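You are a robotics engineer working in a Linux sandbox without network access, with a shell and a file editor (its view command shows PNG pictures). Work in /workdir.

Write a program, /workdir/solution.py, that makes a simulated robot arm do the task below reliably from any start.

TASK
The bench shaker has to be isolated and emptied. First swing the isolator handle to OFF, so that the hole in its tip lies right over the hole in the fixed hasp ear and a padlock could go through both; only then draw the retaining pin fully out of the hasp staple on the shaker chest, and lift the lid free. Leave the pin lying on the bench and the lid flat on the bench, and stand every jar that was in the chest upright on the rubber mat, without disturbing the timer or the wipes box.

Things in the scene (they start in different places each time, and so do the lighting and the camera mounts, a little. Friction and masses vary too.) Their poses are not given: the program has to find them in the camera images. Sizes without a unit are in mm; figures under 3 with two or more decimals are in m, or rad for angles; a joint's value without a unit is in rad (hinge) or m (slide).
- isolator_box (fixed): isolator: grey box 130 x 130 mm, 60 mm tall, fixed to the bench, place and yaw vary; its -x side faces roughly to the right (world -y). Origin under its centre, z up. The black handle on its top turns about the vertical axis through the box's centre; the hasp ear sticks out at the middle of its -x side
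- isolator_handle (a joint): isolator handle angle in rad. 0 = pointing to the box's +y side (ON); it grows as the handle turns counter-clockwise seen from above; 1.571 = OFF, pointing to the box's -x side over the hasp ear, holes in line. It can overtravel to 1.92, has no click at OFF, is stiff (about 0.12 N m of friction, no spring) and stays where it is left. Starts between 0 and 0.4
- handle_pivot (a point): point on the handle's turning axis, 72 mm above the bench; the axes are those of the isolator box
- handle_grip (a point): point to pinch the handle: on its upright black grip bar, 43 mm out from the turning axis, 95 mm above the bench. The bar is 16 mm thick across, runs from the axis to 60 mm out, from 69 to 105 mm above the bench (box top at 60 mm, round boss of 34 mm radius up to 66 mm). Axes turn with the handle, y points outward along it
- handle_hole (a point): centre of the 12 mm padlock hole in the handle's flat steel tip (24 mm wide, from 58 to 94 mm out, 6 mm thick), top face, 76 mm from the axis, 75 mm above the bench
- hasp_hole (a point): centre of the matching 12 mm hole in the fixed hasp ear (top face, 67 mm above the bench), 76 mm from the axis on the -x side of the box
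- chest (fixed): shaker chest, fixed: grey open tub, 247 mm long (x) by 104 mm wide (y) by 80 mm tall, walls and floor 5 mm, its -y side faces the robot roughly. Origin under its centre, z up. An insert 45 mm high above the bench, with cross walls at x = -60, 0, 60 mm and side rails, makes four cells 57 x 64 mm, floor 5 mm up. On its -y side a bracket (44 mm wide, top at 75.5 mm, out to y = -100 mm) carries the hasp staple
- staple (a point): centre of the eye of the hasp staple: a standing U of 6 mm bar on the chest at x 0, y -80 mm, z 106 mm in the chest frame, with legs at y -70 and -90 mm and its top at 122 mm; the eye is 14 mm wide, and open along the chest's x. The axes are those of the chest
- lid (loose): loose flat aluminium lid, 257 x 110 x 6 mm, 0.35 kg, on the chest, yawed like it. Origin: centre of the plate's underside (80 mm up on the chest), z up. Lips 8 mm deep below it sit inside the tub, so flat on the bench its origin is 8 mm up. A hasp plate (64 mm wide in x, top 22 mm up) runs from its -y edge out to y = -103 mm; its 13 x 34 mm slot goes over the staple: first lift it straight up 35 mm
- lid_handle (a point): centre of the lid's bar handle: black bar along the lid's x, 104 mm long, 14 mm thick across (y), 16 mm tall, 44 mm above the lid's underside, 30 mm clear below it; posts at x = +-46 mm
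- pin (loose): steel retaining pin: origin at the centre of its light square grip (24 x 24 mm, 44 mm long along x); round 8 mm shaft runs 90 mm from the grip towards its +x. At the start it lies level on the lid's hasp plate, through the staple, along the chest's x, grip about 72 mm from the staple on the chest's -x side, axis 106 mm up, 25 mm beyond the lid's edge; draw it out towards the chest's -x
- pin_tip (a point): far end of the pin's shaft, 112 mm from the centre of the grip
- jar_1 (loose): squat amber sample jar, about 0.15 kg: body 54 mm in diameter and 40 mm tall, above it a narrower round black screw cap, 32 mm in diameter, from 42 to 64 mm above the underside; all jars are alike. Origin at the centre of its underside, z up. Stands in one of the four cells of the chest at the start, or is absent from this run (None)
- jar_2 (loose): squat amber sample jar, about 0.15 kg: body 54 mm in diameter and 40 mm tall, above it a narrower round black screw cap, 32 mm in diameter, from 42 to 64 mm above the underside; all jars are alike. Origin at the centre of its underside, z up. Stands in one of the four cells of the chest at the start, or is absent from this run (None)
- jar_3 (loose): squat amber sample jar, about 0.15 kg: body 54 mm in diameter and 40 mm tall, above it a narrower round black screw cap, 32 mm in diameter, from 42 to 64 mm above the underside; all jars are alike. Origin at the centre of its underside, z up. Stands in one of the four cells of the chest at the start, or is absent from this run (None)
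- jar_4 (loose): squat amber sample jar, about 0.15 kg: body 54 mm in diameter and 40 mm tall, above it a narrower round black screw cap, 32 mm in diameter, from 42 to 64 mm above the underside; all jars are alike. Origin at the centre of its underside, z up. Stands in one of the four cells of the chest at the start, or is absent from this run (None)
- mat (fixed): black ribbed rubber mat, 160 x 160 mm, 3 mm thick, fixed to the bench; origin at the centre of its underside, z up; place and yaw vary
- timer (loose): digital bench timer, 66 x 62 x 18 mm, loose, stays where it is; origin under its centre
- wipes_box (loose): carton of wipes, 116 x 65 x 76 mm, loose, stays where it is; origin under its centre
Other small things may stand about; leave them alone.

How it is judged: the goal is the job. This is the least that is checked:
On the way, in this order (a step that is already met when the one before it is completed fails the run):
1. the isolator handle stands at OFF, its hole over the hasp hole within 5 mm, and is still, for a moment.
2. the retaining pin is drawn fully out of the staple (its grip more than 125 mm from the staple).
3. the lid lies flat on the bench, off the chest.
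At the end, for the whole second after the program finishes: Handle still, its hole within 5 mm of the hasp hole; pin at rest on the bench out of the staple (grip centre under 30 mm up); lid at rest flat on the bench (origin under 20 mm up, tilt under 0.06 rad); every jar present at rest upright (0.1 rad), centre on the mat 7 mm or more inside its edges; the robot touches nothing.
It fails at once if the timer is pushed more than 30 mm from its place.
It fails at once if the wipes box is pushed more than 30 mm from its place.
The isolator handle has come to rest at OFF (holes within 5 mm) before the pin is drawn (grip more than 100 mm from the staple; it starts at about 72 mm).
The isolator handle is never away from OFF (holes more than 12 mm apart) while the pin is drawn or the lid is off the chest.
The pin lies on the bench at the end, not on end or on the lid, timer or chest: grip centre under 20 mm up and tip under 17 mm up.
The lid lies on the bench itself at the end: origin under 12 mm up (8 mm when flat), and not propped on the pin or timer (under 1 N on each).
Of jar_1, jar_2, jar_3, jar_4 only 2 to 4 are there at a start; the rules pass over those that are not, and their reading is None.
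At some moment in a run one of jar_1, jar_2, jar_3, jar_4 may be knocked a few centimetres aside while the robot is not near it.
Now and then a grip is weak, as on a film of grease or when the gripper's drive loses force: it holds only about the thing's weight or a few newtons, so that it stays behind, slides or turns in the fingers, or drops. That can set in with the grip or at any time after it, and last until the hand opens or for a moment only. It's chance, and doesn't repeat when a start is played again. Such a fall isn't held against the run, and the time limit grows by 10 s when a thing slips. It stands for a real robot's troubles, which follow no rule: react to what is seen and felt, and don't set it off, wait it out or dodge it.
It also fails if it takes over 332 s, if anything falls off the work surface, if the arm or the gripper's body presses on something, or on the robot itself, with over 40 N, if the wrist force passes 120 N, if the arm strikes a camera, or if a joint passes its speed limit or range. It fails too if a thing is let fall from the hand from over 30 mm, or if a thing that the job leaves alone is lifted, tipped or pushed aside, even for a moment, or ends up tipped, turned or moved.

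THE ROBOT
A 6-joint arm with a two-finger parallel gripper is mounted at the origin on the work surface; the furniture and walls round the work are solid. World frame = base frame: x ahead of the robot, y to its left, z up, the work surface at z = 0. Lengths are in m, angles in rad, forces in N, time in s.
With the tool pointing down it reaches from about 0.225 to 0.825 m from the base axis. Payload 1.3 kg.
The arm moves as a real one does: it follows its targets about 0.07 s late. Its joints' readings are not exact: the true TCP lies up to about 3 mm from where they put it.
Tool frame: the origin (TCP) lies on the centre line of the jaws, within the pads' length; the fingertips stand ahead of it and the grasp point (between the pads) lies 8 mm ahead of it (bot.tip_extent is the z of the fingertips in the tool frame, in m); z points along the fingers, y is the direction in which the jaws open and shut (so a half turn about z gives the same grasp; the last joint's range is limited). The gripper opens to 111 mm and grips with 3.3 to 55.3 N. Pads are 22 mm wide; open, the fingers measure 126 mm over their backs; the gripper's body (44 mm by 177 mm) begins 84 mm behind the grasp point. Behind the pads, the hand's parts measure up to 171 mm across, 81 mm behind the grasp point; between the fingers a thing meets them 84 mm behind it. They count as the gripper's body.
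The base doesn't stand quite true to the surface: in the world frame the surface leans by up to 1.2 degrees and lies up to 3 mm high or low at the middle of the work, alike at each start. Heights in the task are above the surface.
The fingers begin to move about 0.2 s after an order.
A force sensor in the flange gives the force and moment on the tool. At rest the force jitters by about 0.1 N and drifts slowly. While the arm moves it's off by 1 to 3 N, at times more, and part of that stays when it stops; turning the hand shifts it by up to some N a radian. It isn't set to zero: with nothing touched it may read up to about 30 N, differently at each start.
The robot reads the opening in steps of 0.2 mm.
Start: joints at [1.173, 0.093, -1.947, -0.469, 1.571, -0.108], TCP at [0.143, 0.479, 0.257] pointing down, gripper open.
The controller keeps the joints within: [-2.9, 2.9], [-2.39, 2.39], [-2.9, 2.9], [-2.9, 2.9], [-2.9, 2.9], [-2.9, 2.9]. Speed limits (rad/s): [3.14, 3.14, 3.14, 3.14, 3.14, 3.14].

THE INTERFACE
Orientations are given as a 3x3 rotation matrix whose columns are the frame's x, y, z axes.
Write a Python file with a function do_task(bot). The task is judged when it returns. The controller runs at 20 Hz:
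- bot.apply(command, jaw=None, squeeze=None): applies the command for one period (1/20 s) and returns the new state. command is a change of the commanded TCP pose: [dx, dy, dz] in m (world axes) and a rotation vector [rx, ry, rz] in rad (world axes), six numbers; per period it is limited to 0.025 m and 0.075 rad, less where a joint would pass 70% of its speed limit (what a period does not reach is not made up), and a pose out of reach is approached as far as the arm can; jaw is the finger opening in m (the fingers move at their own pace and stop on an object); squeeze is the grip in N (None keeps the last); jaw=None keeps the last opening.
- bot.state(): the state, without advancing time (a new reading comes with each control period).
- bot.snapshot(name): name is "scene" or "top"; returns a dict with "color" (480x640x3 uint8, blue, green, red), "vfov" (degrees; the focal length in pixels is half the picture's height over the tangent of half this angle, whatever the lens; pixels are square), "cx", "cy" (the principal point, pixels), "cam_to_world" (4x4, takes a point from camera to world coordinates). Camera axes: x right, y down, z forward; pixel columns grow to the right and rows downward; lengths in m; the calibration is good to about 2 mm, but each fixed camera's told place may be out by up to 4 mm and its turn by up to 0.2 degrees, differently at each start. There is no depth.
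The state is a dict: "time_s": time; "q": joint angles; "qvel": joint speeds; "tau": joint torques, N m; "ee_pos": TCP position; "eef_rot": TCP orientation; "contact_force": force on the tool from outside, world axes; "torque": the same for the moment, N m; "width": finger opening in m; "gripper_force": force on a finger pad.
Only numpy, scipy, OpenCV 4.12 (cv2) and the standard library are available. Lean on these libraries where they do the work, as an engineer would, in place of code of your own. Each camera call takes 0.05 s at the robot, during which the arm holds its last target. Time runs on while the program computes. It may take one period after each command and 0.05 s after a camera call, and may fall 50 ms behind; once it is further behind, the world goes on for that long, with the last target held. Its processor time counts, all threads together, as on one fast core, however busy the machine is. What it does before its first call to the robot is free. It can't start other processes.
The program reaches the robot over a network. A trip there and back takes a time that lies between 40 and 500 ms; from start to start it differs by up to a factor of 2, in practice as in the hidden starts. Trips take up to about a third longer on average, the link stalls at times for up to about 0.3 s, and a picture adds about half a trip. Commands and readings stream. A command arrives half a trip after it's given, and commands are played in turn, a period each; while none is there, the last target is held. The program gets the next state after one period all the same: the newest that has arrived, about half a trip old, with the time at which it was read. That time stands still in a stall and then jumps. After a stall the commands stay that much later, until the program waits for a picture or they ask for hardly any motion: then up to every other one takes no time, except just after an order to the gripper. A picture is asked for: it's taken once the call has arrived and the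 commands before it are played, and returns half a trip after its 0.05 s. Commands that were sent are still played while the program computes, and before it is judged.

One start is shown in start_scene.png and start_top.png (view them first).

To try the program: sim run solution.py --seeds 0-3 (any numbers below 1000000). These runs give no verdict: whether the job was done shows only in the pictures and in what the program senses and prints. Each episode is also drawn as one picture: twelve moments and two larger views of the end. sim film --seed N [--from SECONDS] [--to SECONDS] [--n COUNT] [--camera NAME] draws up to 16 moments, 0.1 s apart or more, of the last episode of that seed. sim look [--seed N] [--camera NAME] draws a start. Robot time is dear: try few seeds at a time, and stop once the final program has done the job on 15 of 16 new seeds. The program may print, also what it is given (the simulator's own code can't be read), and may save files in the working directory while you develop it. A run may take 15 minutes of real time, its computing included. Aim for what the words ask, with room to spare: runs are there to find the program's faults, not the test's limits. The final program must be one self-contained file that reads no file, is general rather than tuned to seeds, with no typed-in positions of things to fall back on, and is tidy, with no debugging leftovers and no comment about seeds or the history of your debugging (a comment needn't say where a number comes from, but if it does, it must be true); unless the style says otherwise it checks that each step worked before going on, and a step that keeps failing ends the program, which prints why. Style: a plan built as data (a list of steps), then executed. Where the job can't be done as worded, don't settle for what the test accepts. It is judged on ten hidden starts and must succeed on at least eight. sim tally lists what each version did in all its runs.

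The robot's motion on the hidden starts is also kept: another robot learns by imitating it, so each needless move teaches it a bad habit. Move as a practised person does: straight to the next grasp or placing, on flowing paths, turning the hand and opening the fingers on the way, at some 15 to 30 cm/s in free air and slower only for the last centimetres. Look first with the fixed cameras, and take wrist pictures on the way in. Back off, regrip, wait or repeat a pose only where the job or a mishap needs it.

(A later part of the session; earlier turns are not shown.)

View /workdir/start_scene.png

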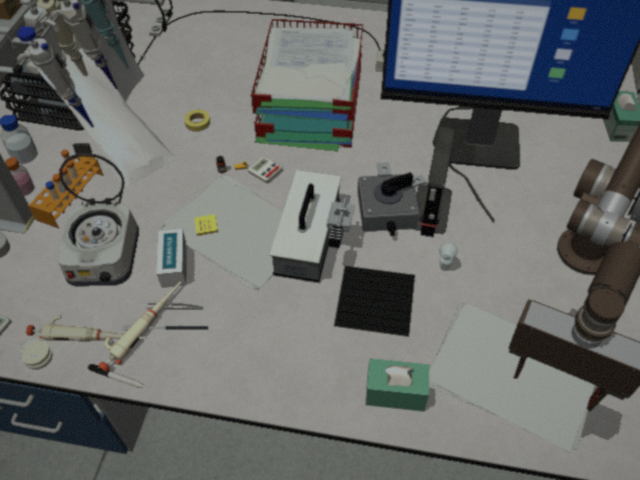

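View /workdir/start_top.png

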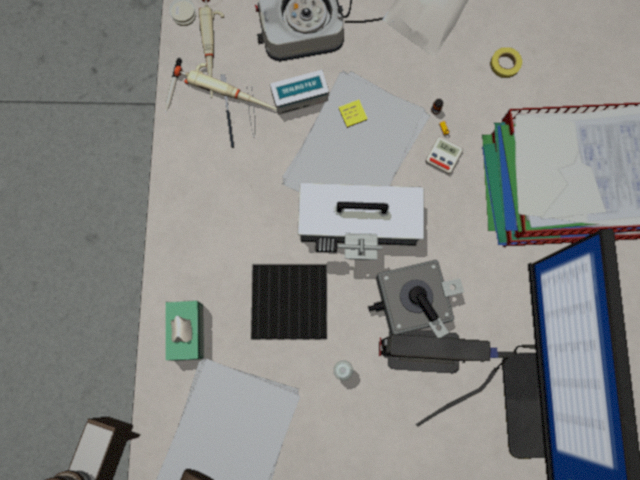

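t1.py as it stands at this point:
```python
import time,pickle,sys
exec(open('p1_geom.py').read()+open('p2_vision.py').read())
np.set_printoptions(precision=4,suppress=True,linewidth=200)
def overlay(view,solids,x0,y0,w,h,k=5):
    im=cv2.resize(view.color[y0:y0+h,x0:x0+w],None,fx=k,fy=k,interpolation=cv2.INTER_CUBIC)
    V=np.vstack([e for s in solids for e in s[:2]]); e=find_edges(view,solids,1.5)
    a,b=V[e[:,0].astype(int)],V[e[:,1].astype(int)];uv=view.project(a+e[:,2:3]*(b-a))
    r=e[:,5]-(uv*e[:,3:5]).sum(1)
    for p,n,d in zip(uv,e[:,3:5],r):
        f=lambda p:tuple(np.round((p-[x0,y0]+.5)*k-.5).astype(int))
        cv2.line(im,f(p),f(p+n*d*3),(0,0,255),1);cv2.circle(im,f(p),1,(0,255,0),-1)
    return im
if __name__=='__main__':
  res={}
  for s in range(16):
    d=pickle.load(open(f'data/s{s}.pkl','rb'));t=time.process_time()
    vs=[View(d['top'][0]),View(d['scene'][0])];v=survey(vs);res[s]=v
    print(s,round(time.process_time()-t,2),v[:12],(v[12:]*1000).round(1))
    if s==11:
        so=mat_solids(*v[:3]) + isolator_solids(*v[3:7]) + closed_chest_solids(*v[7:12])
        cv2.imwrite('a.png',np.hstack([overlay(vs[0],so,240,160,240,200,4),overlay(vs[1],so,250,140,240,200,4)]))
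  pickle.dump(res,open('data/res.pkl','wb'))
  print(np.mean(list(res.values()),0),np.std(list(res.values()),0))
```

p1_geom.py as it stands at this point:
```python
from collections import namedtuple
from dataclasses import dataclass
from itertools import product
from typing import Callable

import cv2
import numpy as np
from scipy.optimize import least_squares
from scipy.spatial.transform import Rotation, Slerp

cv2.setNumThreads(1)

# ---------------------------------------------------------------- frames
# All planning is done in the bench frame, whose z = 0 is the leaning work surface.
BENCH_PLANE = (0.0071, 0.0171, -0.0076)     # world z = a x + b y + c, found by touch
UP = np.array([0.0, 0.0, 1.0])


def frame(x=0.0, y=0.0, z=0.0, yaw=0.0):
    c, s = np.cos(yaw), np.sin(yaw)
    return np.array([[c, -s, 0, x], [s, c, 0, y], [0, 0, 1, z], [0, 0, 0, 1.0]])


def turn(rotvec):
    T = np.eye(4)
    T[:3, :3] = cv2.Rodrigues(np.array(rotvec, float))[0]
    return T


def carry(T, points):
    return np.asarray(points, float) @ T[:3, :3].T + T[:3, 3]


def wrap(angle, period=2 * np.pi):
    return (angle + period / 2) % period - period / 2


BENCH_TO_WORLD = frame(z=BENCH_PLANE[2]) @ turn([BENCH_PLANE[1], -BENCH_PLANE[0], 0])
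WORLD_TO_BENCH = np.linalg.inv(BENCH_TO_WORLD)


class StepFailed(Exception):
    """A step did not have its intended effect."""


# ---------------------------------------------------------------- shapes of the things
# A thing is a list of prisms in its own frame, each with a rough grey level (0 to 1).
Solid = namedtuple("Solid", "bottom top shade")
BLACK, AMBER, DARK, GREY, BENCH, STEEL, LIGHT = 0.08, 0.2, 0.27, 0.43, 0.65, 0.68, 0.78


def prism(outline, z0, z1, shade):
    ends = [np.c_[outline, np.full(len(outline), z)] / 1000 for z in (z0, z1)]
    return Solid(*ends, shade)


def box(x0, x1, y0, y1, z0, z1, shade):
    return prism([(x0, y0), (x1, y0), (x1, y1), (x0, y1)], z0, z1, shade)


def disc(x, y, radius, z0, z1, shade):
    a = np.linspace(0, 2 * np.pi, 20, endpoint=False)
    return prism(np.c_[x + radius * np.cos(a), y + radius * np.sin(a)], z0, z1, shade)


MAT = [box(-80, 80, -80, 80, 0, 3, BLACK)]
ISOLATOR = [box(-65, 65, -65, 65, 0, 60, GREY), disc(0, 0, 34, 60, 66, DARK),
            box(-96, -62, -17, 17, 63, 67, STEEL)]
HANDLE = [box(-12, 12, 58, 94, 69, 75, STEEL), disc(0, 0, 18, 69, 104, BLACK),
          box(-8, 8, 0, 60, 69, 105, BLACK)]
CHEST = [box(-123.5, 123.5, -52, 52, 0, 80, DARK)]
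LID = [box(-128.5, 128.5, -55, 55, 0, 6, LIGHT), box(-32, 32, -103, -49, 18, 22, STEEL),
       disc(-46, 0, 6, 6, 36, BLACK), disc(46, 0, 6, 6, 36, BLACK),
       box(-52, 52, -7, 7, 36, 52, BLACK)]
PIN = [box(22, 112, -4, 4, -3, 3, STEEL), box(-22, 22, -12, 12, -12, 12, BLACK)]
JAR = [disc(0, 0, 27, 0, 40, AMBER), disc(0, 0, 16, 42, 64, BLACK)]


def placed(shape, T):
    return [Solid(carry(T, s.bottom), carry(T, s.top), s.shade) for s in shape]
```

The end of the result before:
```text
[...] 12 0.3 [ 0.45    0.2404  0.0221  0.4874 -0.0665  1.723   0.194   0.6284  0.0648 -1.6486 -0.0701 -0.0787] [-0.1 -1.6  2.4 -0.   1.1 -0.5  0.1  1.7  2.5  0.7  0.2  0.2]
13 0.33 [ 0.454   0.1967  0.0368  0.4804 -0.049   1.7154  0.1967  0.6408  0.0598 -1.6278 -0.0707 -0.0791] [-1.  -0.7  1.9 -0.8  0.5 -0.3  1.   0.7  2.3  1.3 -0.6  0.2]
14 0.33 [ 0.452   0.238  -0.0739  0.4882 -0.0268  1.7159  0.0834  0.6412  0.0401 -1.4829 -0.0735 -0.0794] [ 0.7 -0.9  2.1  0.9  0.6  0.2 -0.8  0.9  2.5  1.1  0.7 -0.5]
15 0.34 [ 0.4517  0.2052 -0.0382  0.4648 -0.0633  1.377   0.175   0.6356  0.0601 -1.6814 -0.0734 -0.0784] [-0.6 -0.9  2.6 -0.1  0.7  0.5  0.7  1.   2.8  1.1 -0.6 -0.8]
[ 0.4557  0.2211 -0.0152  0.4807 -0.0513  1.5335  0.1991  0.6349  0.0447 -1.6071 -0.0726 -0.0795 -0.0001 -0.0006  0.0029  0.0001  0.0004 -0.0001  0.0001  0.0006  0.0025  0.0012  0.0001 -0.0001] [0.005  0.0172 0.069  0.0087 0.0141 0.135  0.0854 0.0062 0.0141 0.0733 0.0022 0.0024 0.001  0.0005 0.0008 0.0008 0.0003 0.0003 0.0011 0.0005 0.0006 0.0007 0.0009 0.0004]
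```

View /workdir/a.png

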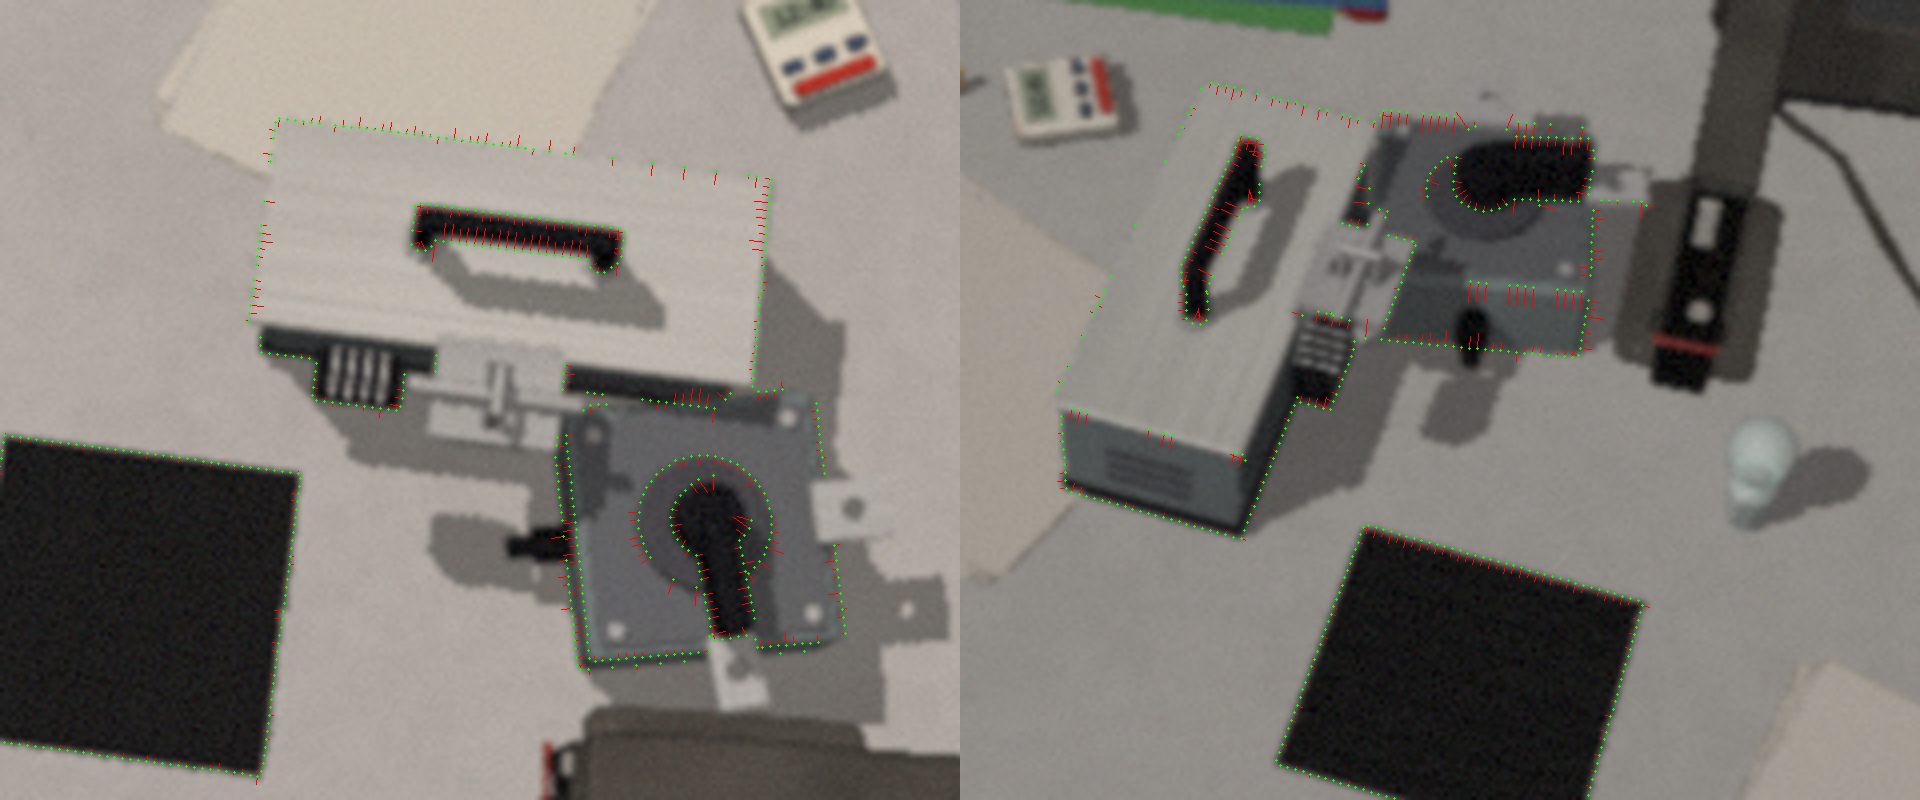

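```bash
cd /workdir; cat > t2.py <<'E'
from t1 import *
res=pickle.load(open('data/res.pkl','rb'))
def rect(view,T,z,hx,hy,r=0.0004):
    X,Y=np.meshgrid(np.arange(-hx,hx-1e-9,r),np.arange(hy,-hy+1e-9,-r))
    uv=view.project(carry(T,np.stack([X,Y,0*X+z],-1))).astype(np.float32)
    return cv2.remap(view.color,uv[...,0],uv[...,1],cv2.INTER_CUBIC).astype(float)
acc={}
for s,v in res.items():
    d=pickle.load(open(f'data/s{s}.pkl','rb'))
    for k,n in enumerate(('top','scene')):
        w=View(d[n][0],v[12+6*k:18+6*k])
        for j,(T,z) in enumerate([(frame(v[3],v[4],0,v[5]),0.060),(frame(v[3],v[4],0,v[5]+v[6]),0.075),(frame(v[7],v[8],0,v[9])@frame(-0.02,-0.03),0.106)]):
            acc[k,j]=acc.get((k,j),0)+rect(w,T,z,0.12,0.12)/16
def grid(im):
    im=im.copy()
    for i in range(0,600,25): 
        for j in range(0,600,25): im[i,j]=(0,0,255); im[i,j+1]=(0,0,255)
    cv2.circle(im,(300,300),3,(0,255,0))
    return im
cv2.imwrite('a.png',np.vstack([np.hstack([grid(np.clip(acc[k,j]*1.3,0,255).astype(np.uint8)) for j in range(3)]) for k in range(2)]))
E
python3 t2.py
```

View /workdir/a.png

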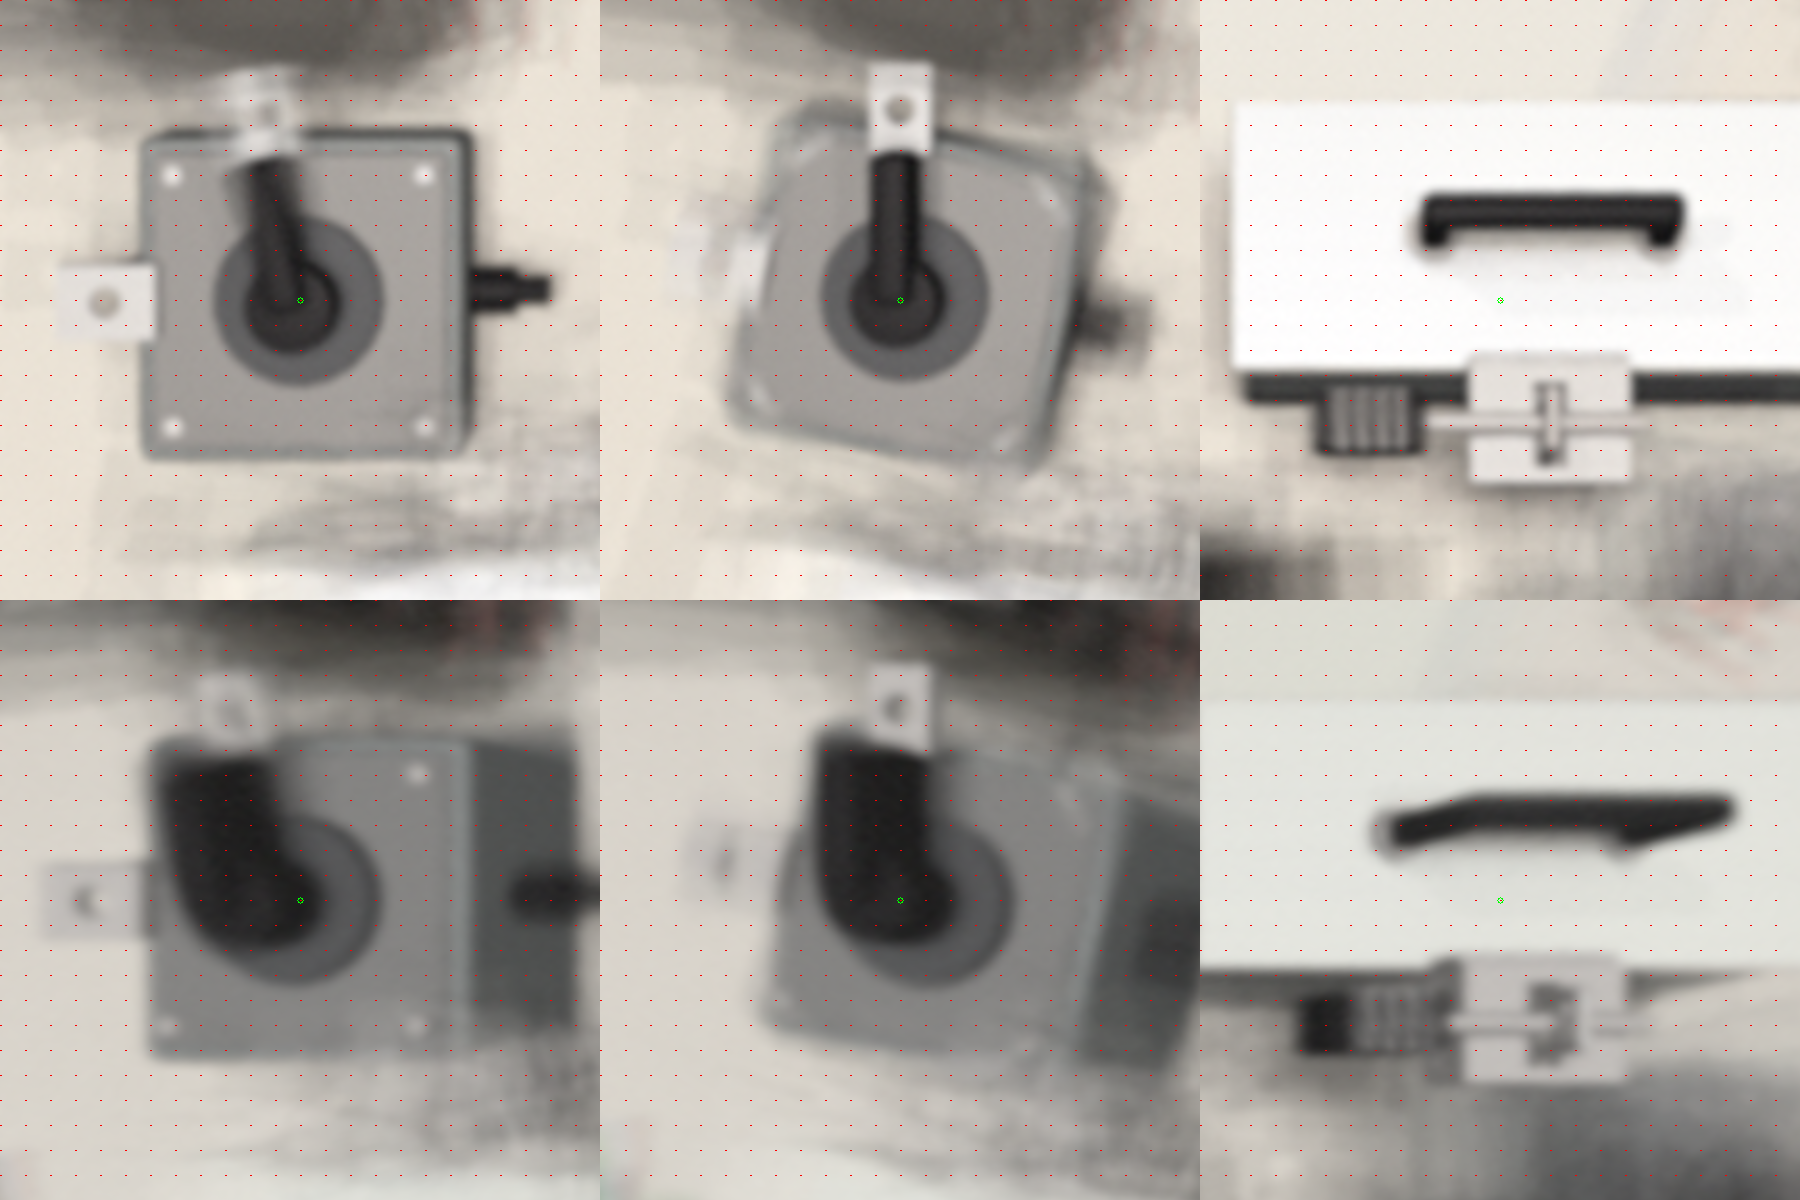

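```bash
cd /workdir; python3 - <<'E'
import re
t=open('p1_geom.py').read()
a=t.index('ISOLATOR = [');b=t.index('PIN = [')
t=t[:a]+'''ISOLATOR = [box(-65, 65, -65, 65, 0, 56.5, GREY), disc(0, 0, 34, 60, 65, DARK),
            box(-96, -58, -16, 16, 67, 67, STEEL),
            *[disc(x, y, 3.6, 61, 61, LIGHT) for x, y in product((-51, 51), repeat=2)]]
HANDLE = [box(-12, 12, 58, 94, 75, 75, STEEL), disc(0, 0, 18, 69, 96, BLACK),
          box(-8, 8, 0, 59.5, 70, 102, BLACK)]
CHEST = [box(-123.5, 123.5, -52, 52, 0, 80, DARK)]
LID = [box(-128.5, 128.5, -55, 55, 1, 5.5, LIGHT), box(-32, 32, -103, -51, 22, 22, STEEL),
       disc(-46, 0, 6, 8, 38, BLACK), disc(46, 0, 6, 8, 38, BLACK),
       box(-51, 51, -6.7, 6.7, 40, 48.5, BLACK)]
'''+t[b:]
t=t.replace("box(-22, 22, -12, 12, -12, 12, BLACK)","box(-22, 22, -12, 12, -10.5, 10.5, BLACK)")
t=t.replace("with a rough grey level (0 to 1).","with a rough grey level (0 to 1).\n# Sizes are in mm; parts with rounded edges are drawn a little lower, as their outlines look.")
open('p1_geom.py','w').write(t)
E
cat > t3.py <<'E'
from t1 import *
import t1
res=pickle.load(open('data/res.pkl','rb'))
out=[];ims=[]
for s,v in res.items():
    d=pickle.load(open(f'data/s{s}.pkl','rb'));vs=[View(d['top'][0]),View(d['scene'][0])]
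    row=[]
    for f,g in ((mat_solids,v[:3]),(isolator_solids,v[3:7]),(closed_chest_solids,v[7:10])):
        r=fit(vs,lambda p:placed(f(*p[2:]),frame(z=p[0])) if not vs[1].correct(np.r_[p[1],0,0,0,0,0]) else 0,np.r_[0,0,g],np.r_[0.01,0.01,[0.02]*2,[0.2]*(len(g)-2)],(4,3,2,1.5))
        row+=list(r[:2])
    out.append(row)
    w=View(d['top'][0],v[12:18])
    X,Y=np.meshgrid(np.arange(0.9,0.2,-0.002),np.arange(0.6,-0.3,-0.002),indexing='ij')
    im=w.sample(w.project(np.stack([X,Y,0*X],-1)),w.color)
    lab=cv2.GaussianBlur(cv2.cvtColor(im.astype(np.float32)/255,cv2.COLOR_BGR2Lab),(0,0),1.5)
    g=np.sqrt((cv2.Sobel(lab,-1,1,0)**2+cv2.Sobel(lab,-1,0,1)**2).sum(2))/8
    ims.append(np.clip(g*300,0,255).astype(np.uint8))
print(np.array(out)*1000,np.mean(out,0)*1000)
cv2.imwrite('a.png',np.vstack([np.hstack(ims[i*4:i*4+4]) for i in range(4)]))
E
export OMP_NUM_THREADS=1; python3 t1.py; python3 t3.py
```

View /workdir/a.png

```text
0 0.4 [ 0.4556  0.2379 -0.0366  0.467  -0.0418  1.4511  0.2244  0.6354  0.0313 -1.6894 -0.072  -0.0791] [-2.4 -0.4  2.9 -1.3  0.4  0.   2.6  0.4  2.6  1.8 -2.  -0. ]
1 0.41 [ 0.4599  0.2056 -0.119   0.4896 -0.0657  1.4583  0.1033  0.6282  0.0248 -1.4871 -0.0716 -0.0795] [ 1.  -1.1  3.5  1.3  0.8  0.1 -1.1  1.2  2.7  1.   0.9 -0.2]
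2 0.38 [ 0.4602  0.2388  0.0943  0.4916 -0.0424  1.5837  0.2378  0.6309  0.0355 -1.6711 -0.0743 -0.0791] [-1.   0.5  1.  -0.4 -0.3  0.2  1.1 -0.5  4.1  2.9 -0.6 -0.4]
3 0.38 [ 0.4554  0.2278 -0.0672  0.4863 -0.0338  1.6506  0.322   0.6278  0.0276 -1.549  -0.0704 -0.0795] [ 0.3 -0.2  2.9  0.9 -0.1  0.1 -0.4  0.2  1.9  0.9  0.4 -0.2]
4 0.39 [ 0.4566  0.2174  0.0454  0.479  -0.0633  1.5663  0.308   0.6399  0.0438 -1.6736 -0.0703 -0.0791] [ 0.8 -0.8  3.4  0.8  0.3 -0.8 -0.8  0.8  0.5 -0.1  0.8  0.8]
5 0.38 [ 0.4631  0.2083  0.048   0.4813 -0.0567  1.46    0.1838  0.6416  0.0571 -1.623  -0.0763 -0.0793] [ 0.9 -1.   4.7  1.1  0.7 -0.5 -1.   1.1  1.9  0.5  1.   0.3]
6 0.4 [ 0.4664  0.2062 -0.0323  0.48   -0.034   1.5973  0.1155  0.638   0.0341 -1.5998 -0.0715 -0.0798] [ 0.4 -0.2  1.7  0.8  0.1  0.2 -0.5  0.2  1.2  0.8  0.3 -0.2]
7 0.39 [ 0.4547  0.1938 -0.0821  0.465  -0.0672  1.3877  0.1111  0.6365  0.0632 -1.6352 -0.0712 -0.0793] [-1.3 -0.4  3.2 -0.6  0.4  0.4  1.3  0.4  2.9  2.1 -1.  -0.6]
8 0.38 [ 0.4622  0.2363  0.1074  0.4761 -0.0735  1.5428  0.2908  0.6324  0.0664 -1.5021 -0.0761 -0.0885] [ 1.1 -0.4  3.2  1.2  0.1  0.1 -1.1  0.5  1.3  0.4  1.  -0.2]
9 0.4 [ 0.4533  0.2433 -0.0664  0.481  -0.0357  1.3021  0.1567  0.6436  0.0342 -1.5064 -0.0765 -0.0796] [-1.9 -0.2  3.  -1.1  0.  -0.1  2.   0.2  3.   2.  -1.4  0. ]
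10 0.4 [ 0.4518  0.2084  0.0338  0.4907 -0.0446  1.356   0.3423  0.6433  0.0301 -1.6573 -0.0735 -0.0795] [-0.5 -0.3  3.5  0.1  0.2  0.2  0.4  0.3  1.8  1.1 -0.2 -0.3]
11 0.41 [ 0.4472  0.2368 -0.1131  0.4873 -0.0573  1.672   0.0818  0.6223  0.042  -1.6832 -0.0689 -0.0792] [ 0.2 -0.6  2.8  0.5  0.3  0.2 -0.2  0.7  1.3  0.5  0.1 -0.2]
12 0.39 [ 0.4503  0.2413  0.0214  0.488  -0.0668  1.7225  0.1794  0.6289  0.0652 -1.6493 -0.0697 -0.0794] [-0.2 -1.6  3.   0.2  0.9 -0.3  0.2  1.6  1.7  0.2 -0.1  0.2]
13 0.4 [ 0.4544  0.1971  0.0366  0.4809 -0.0495  1.7148  0.1855  0.6415  0.06   -1.6287 -0.0704 -0.0794] [-1.3 -0.6  2.  -0.4  0.4  0.   1.3  0.6  1.7  1.  -0.8 -0.2]
14 0.38 [ 0.4522  0.2386 -0.0738  0.4883 -0.0272  1.7188  0.0766  0.6416  0.0401 -1.4822 -0.0734 -0.0796] [ 0.6 -0.8  2.2  1.   0.5  0.4 -0.7  0.9  1.9  0.8  0.5 -0.5]
15 0.39 [ 0.4519  0.2047 -0.0386  0.4653 -0.0637  1.3766  0.1839  0.6366  0.0596 -1.6806 -0.0736 -0.0792] [-0.7 -1.1  1.8  0.1  0.9  0.6  0.7  1.2  3.2  1.5 -0.7 -0.8]
[ 0.456   0.2214 -0.0151  0.4811 -0.0515  1.535   0.1939  0.6355  0.0447 -1.6074 -0.0725 -0.08   -0.0003 -0.0006  0.0028  0.0003  0.0003  0.      0.0002  0.0006  0.0021  0.0011 -0.0001 -0.0002] [0.005  0.0172 0.0689 0.0086 0.0142 0.1352 0.0841 0.0063 0.0143 0.0737 0.0023 0.0022 0.0011 0.0005 0.0009 0.0008 0.0003 0.0003 0.0011 0.0005 0.0009 0.0008 0.0009 0.0004]
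[[ -5.1413  10.0453  -6.1166  10.5504  -4.7699  10.3322]
 [ -3.2692  -5.282   -3.5679  -5.0927  -0.6356  -5.0974]
 [-12.5378   4.8418 -14.9398   5.6114 -14.8475   5.7611]
 [ -5.0747  -2.4184  -3.6392  -2.4373  -6.922   -1.6955]
 [  0.4411  -3.4575   2.6536  -4.6976   0.7417  -4.9797]
 [ -1.5926  -4.3377   0.231   -5.9918  -0.0956  -5.4068]
 [ -3.1425  -2.3369  -2.9235  -2.1577  -2.1563  -2.036 ]
 [ -6.3558   5.      -7.2718   6.1676  -5.897    5.5269]
 [ -2.1514  -5.485   -1.4803  -5.3482  -0.969   -5.3375]
 [ -7.7584   8.0417  -7.788    8.022   -9.3116   8.6731]
 [ -4.3726   1.3496  -3.5529   1.3787  -3.0219   1.2969]
 [ -2.9373  -1.4217  -1.3615  -1.2947   0.791   -1.6126]
 [  1.1082   0.3724   2.4337  -1.1202   3.5705  -0.1504]
 [ -2.3425   4.6718  -1.7591   3.859   -1.3117   4.7198]
 [ -2.034   -3.741   -2.3161  -3.3447  -0.285   -2.8707]
 [ -3.9914   1.8451  -4.5098   3.3419  -1.1723   3.3144]] [-3.822   0.4805 -3.4942  0.4654 -2.8933  0.6524]
```

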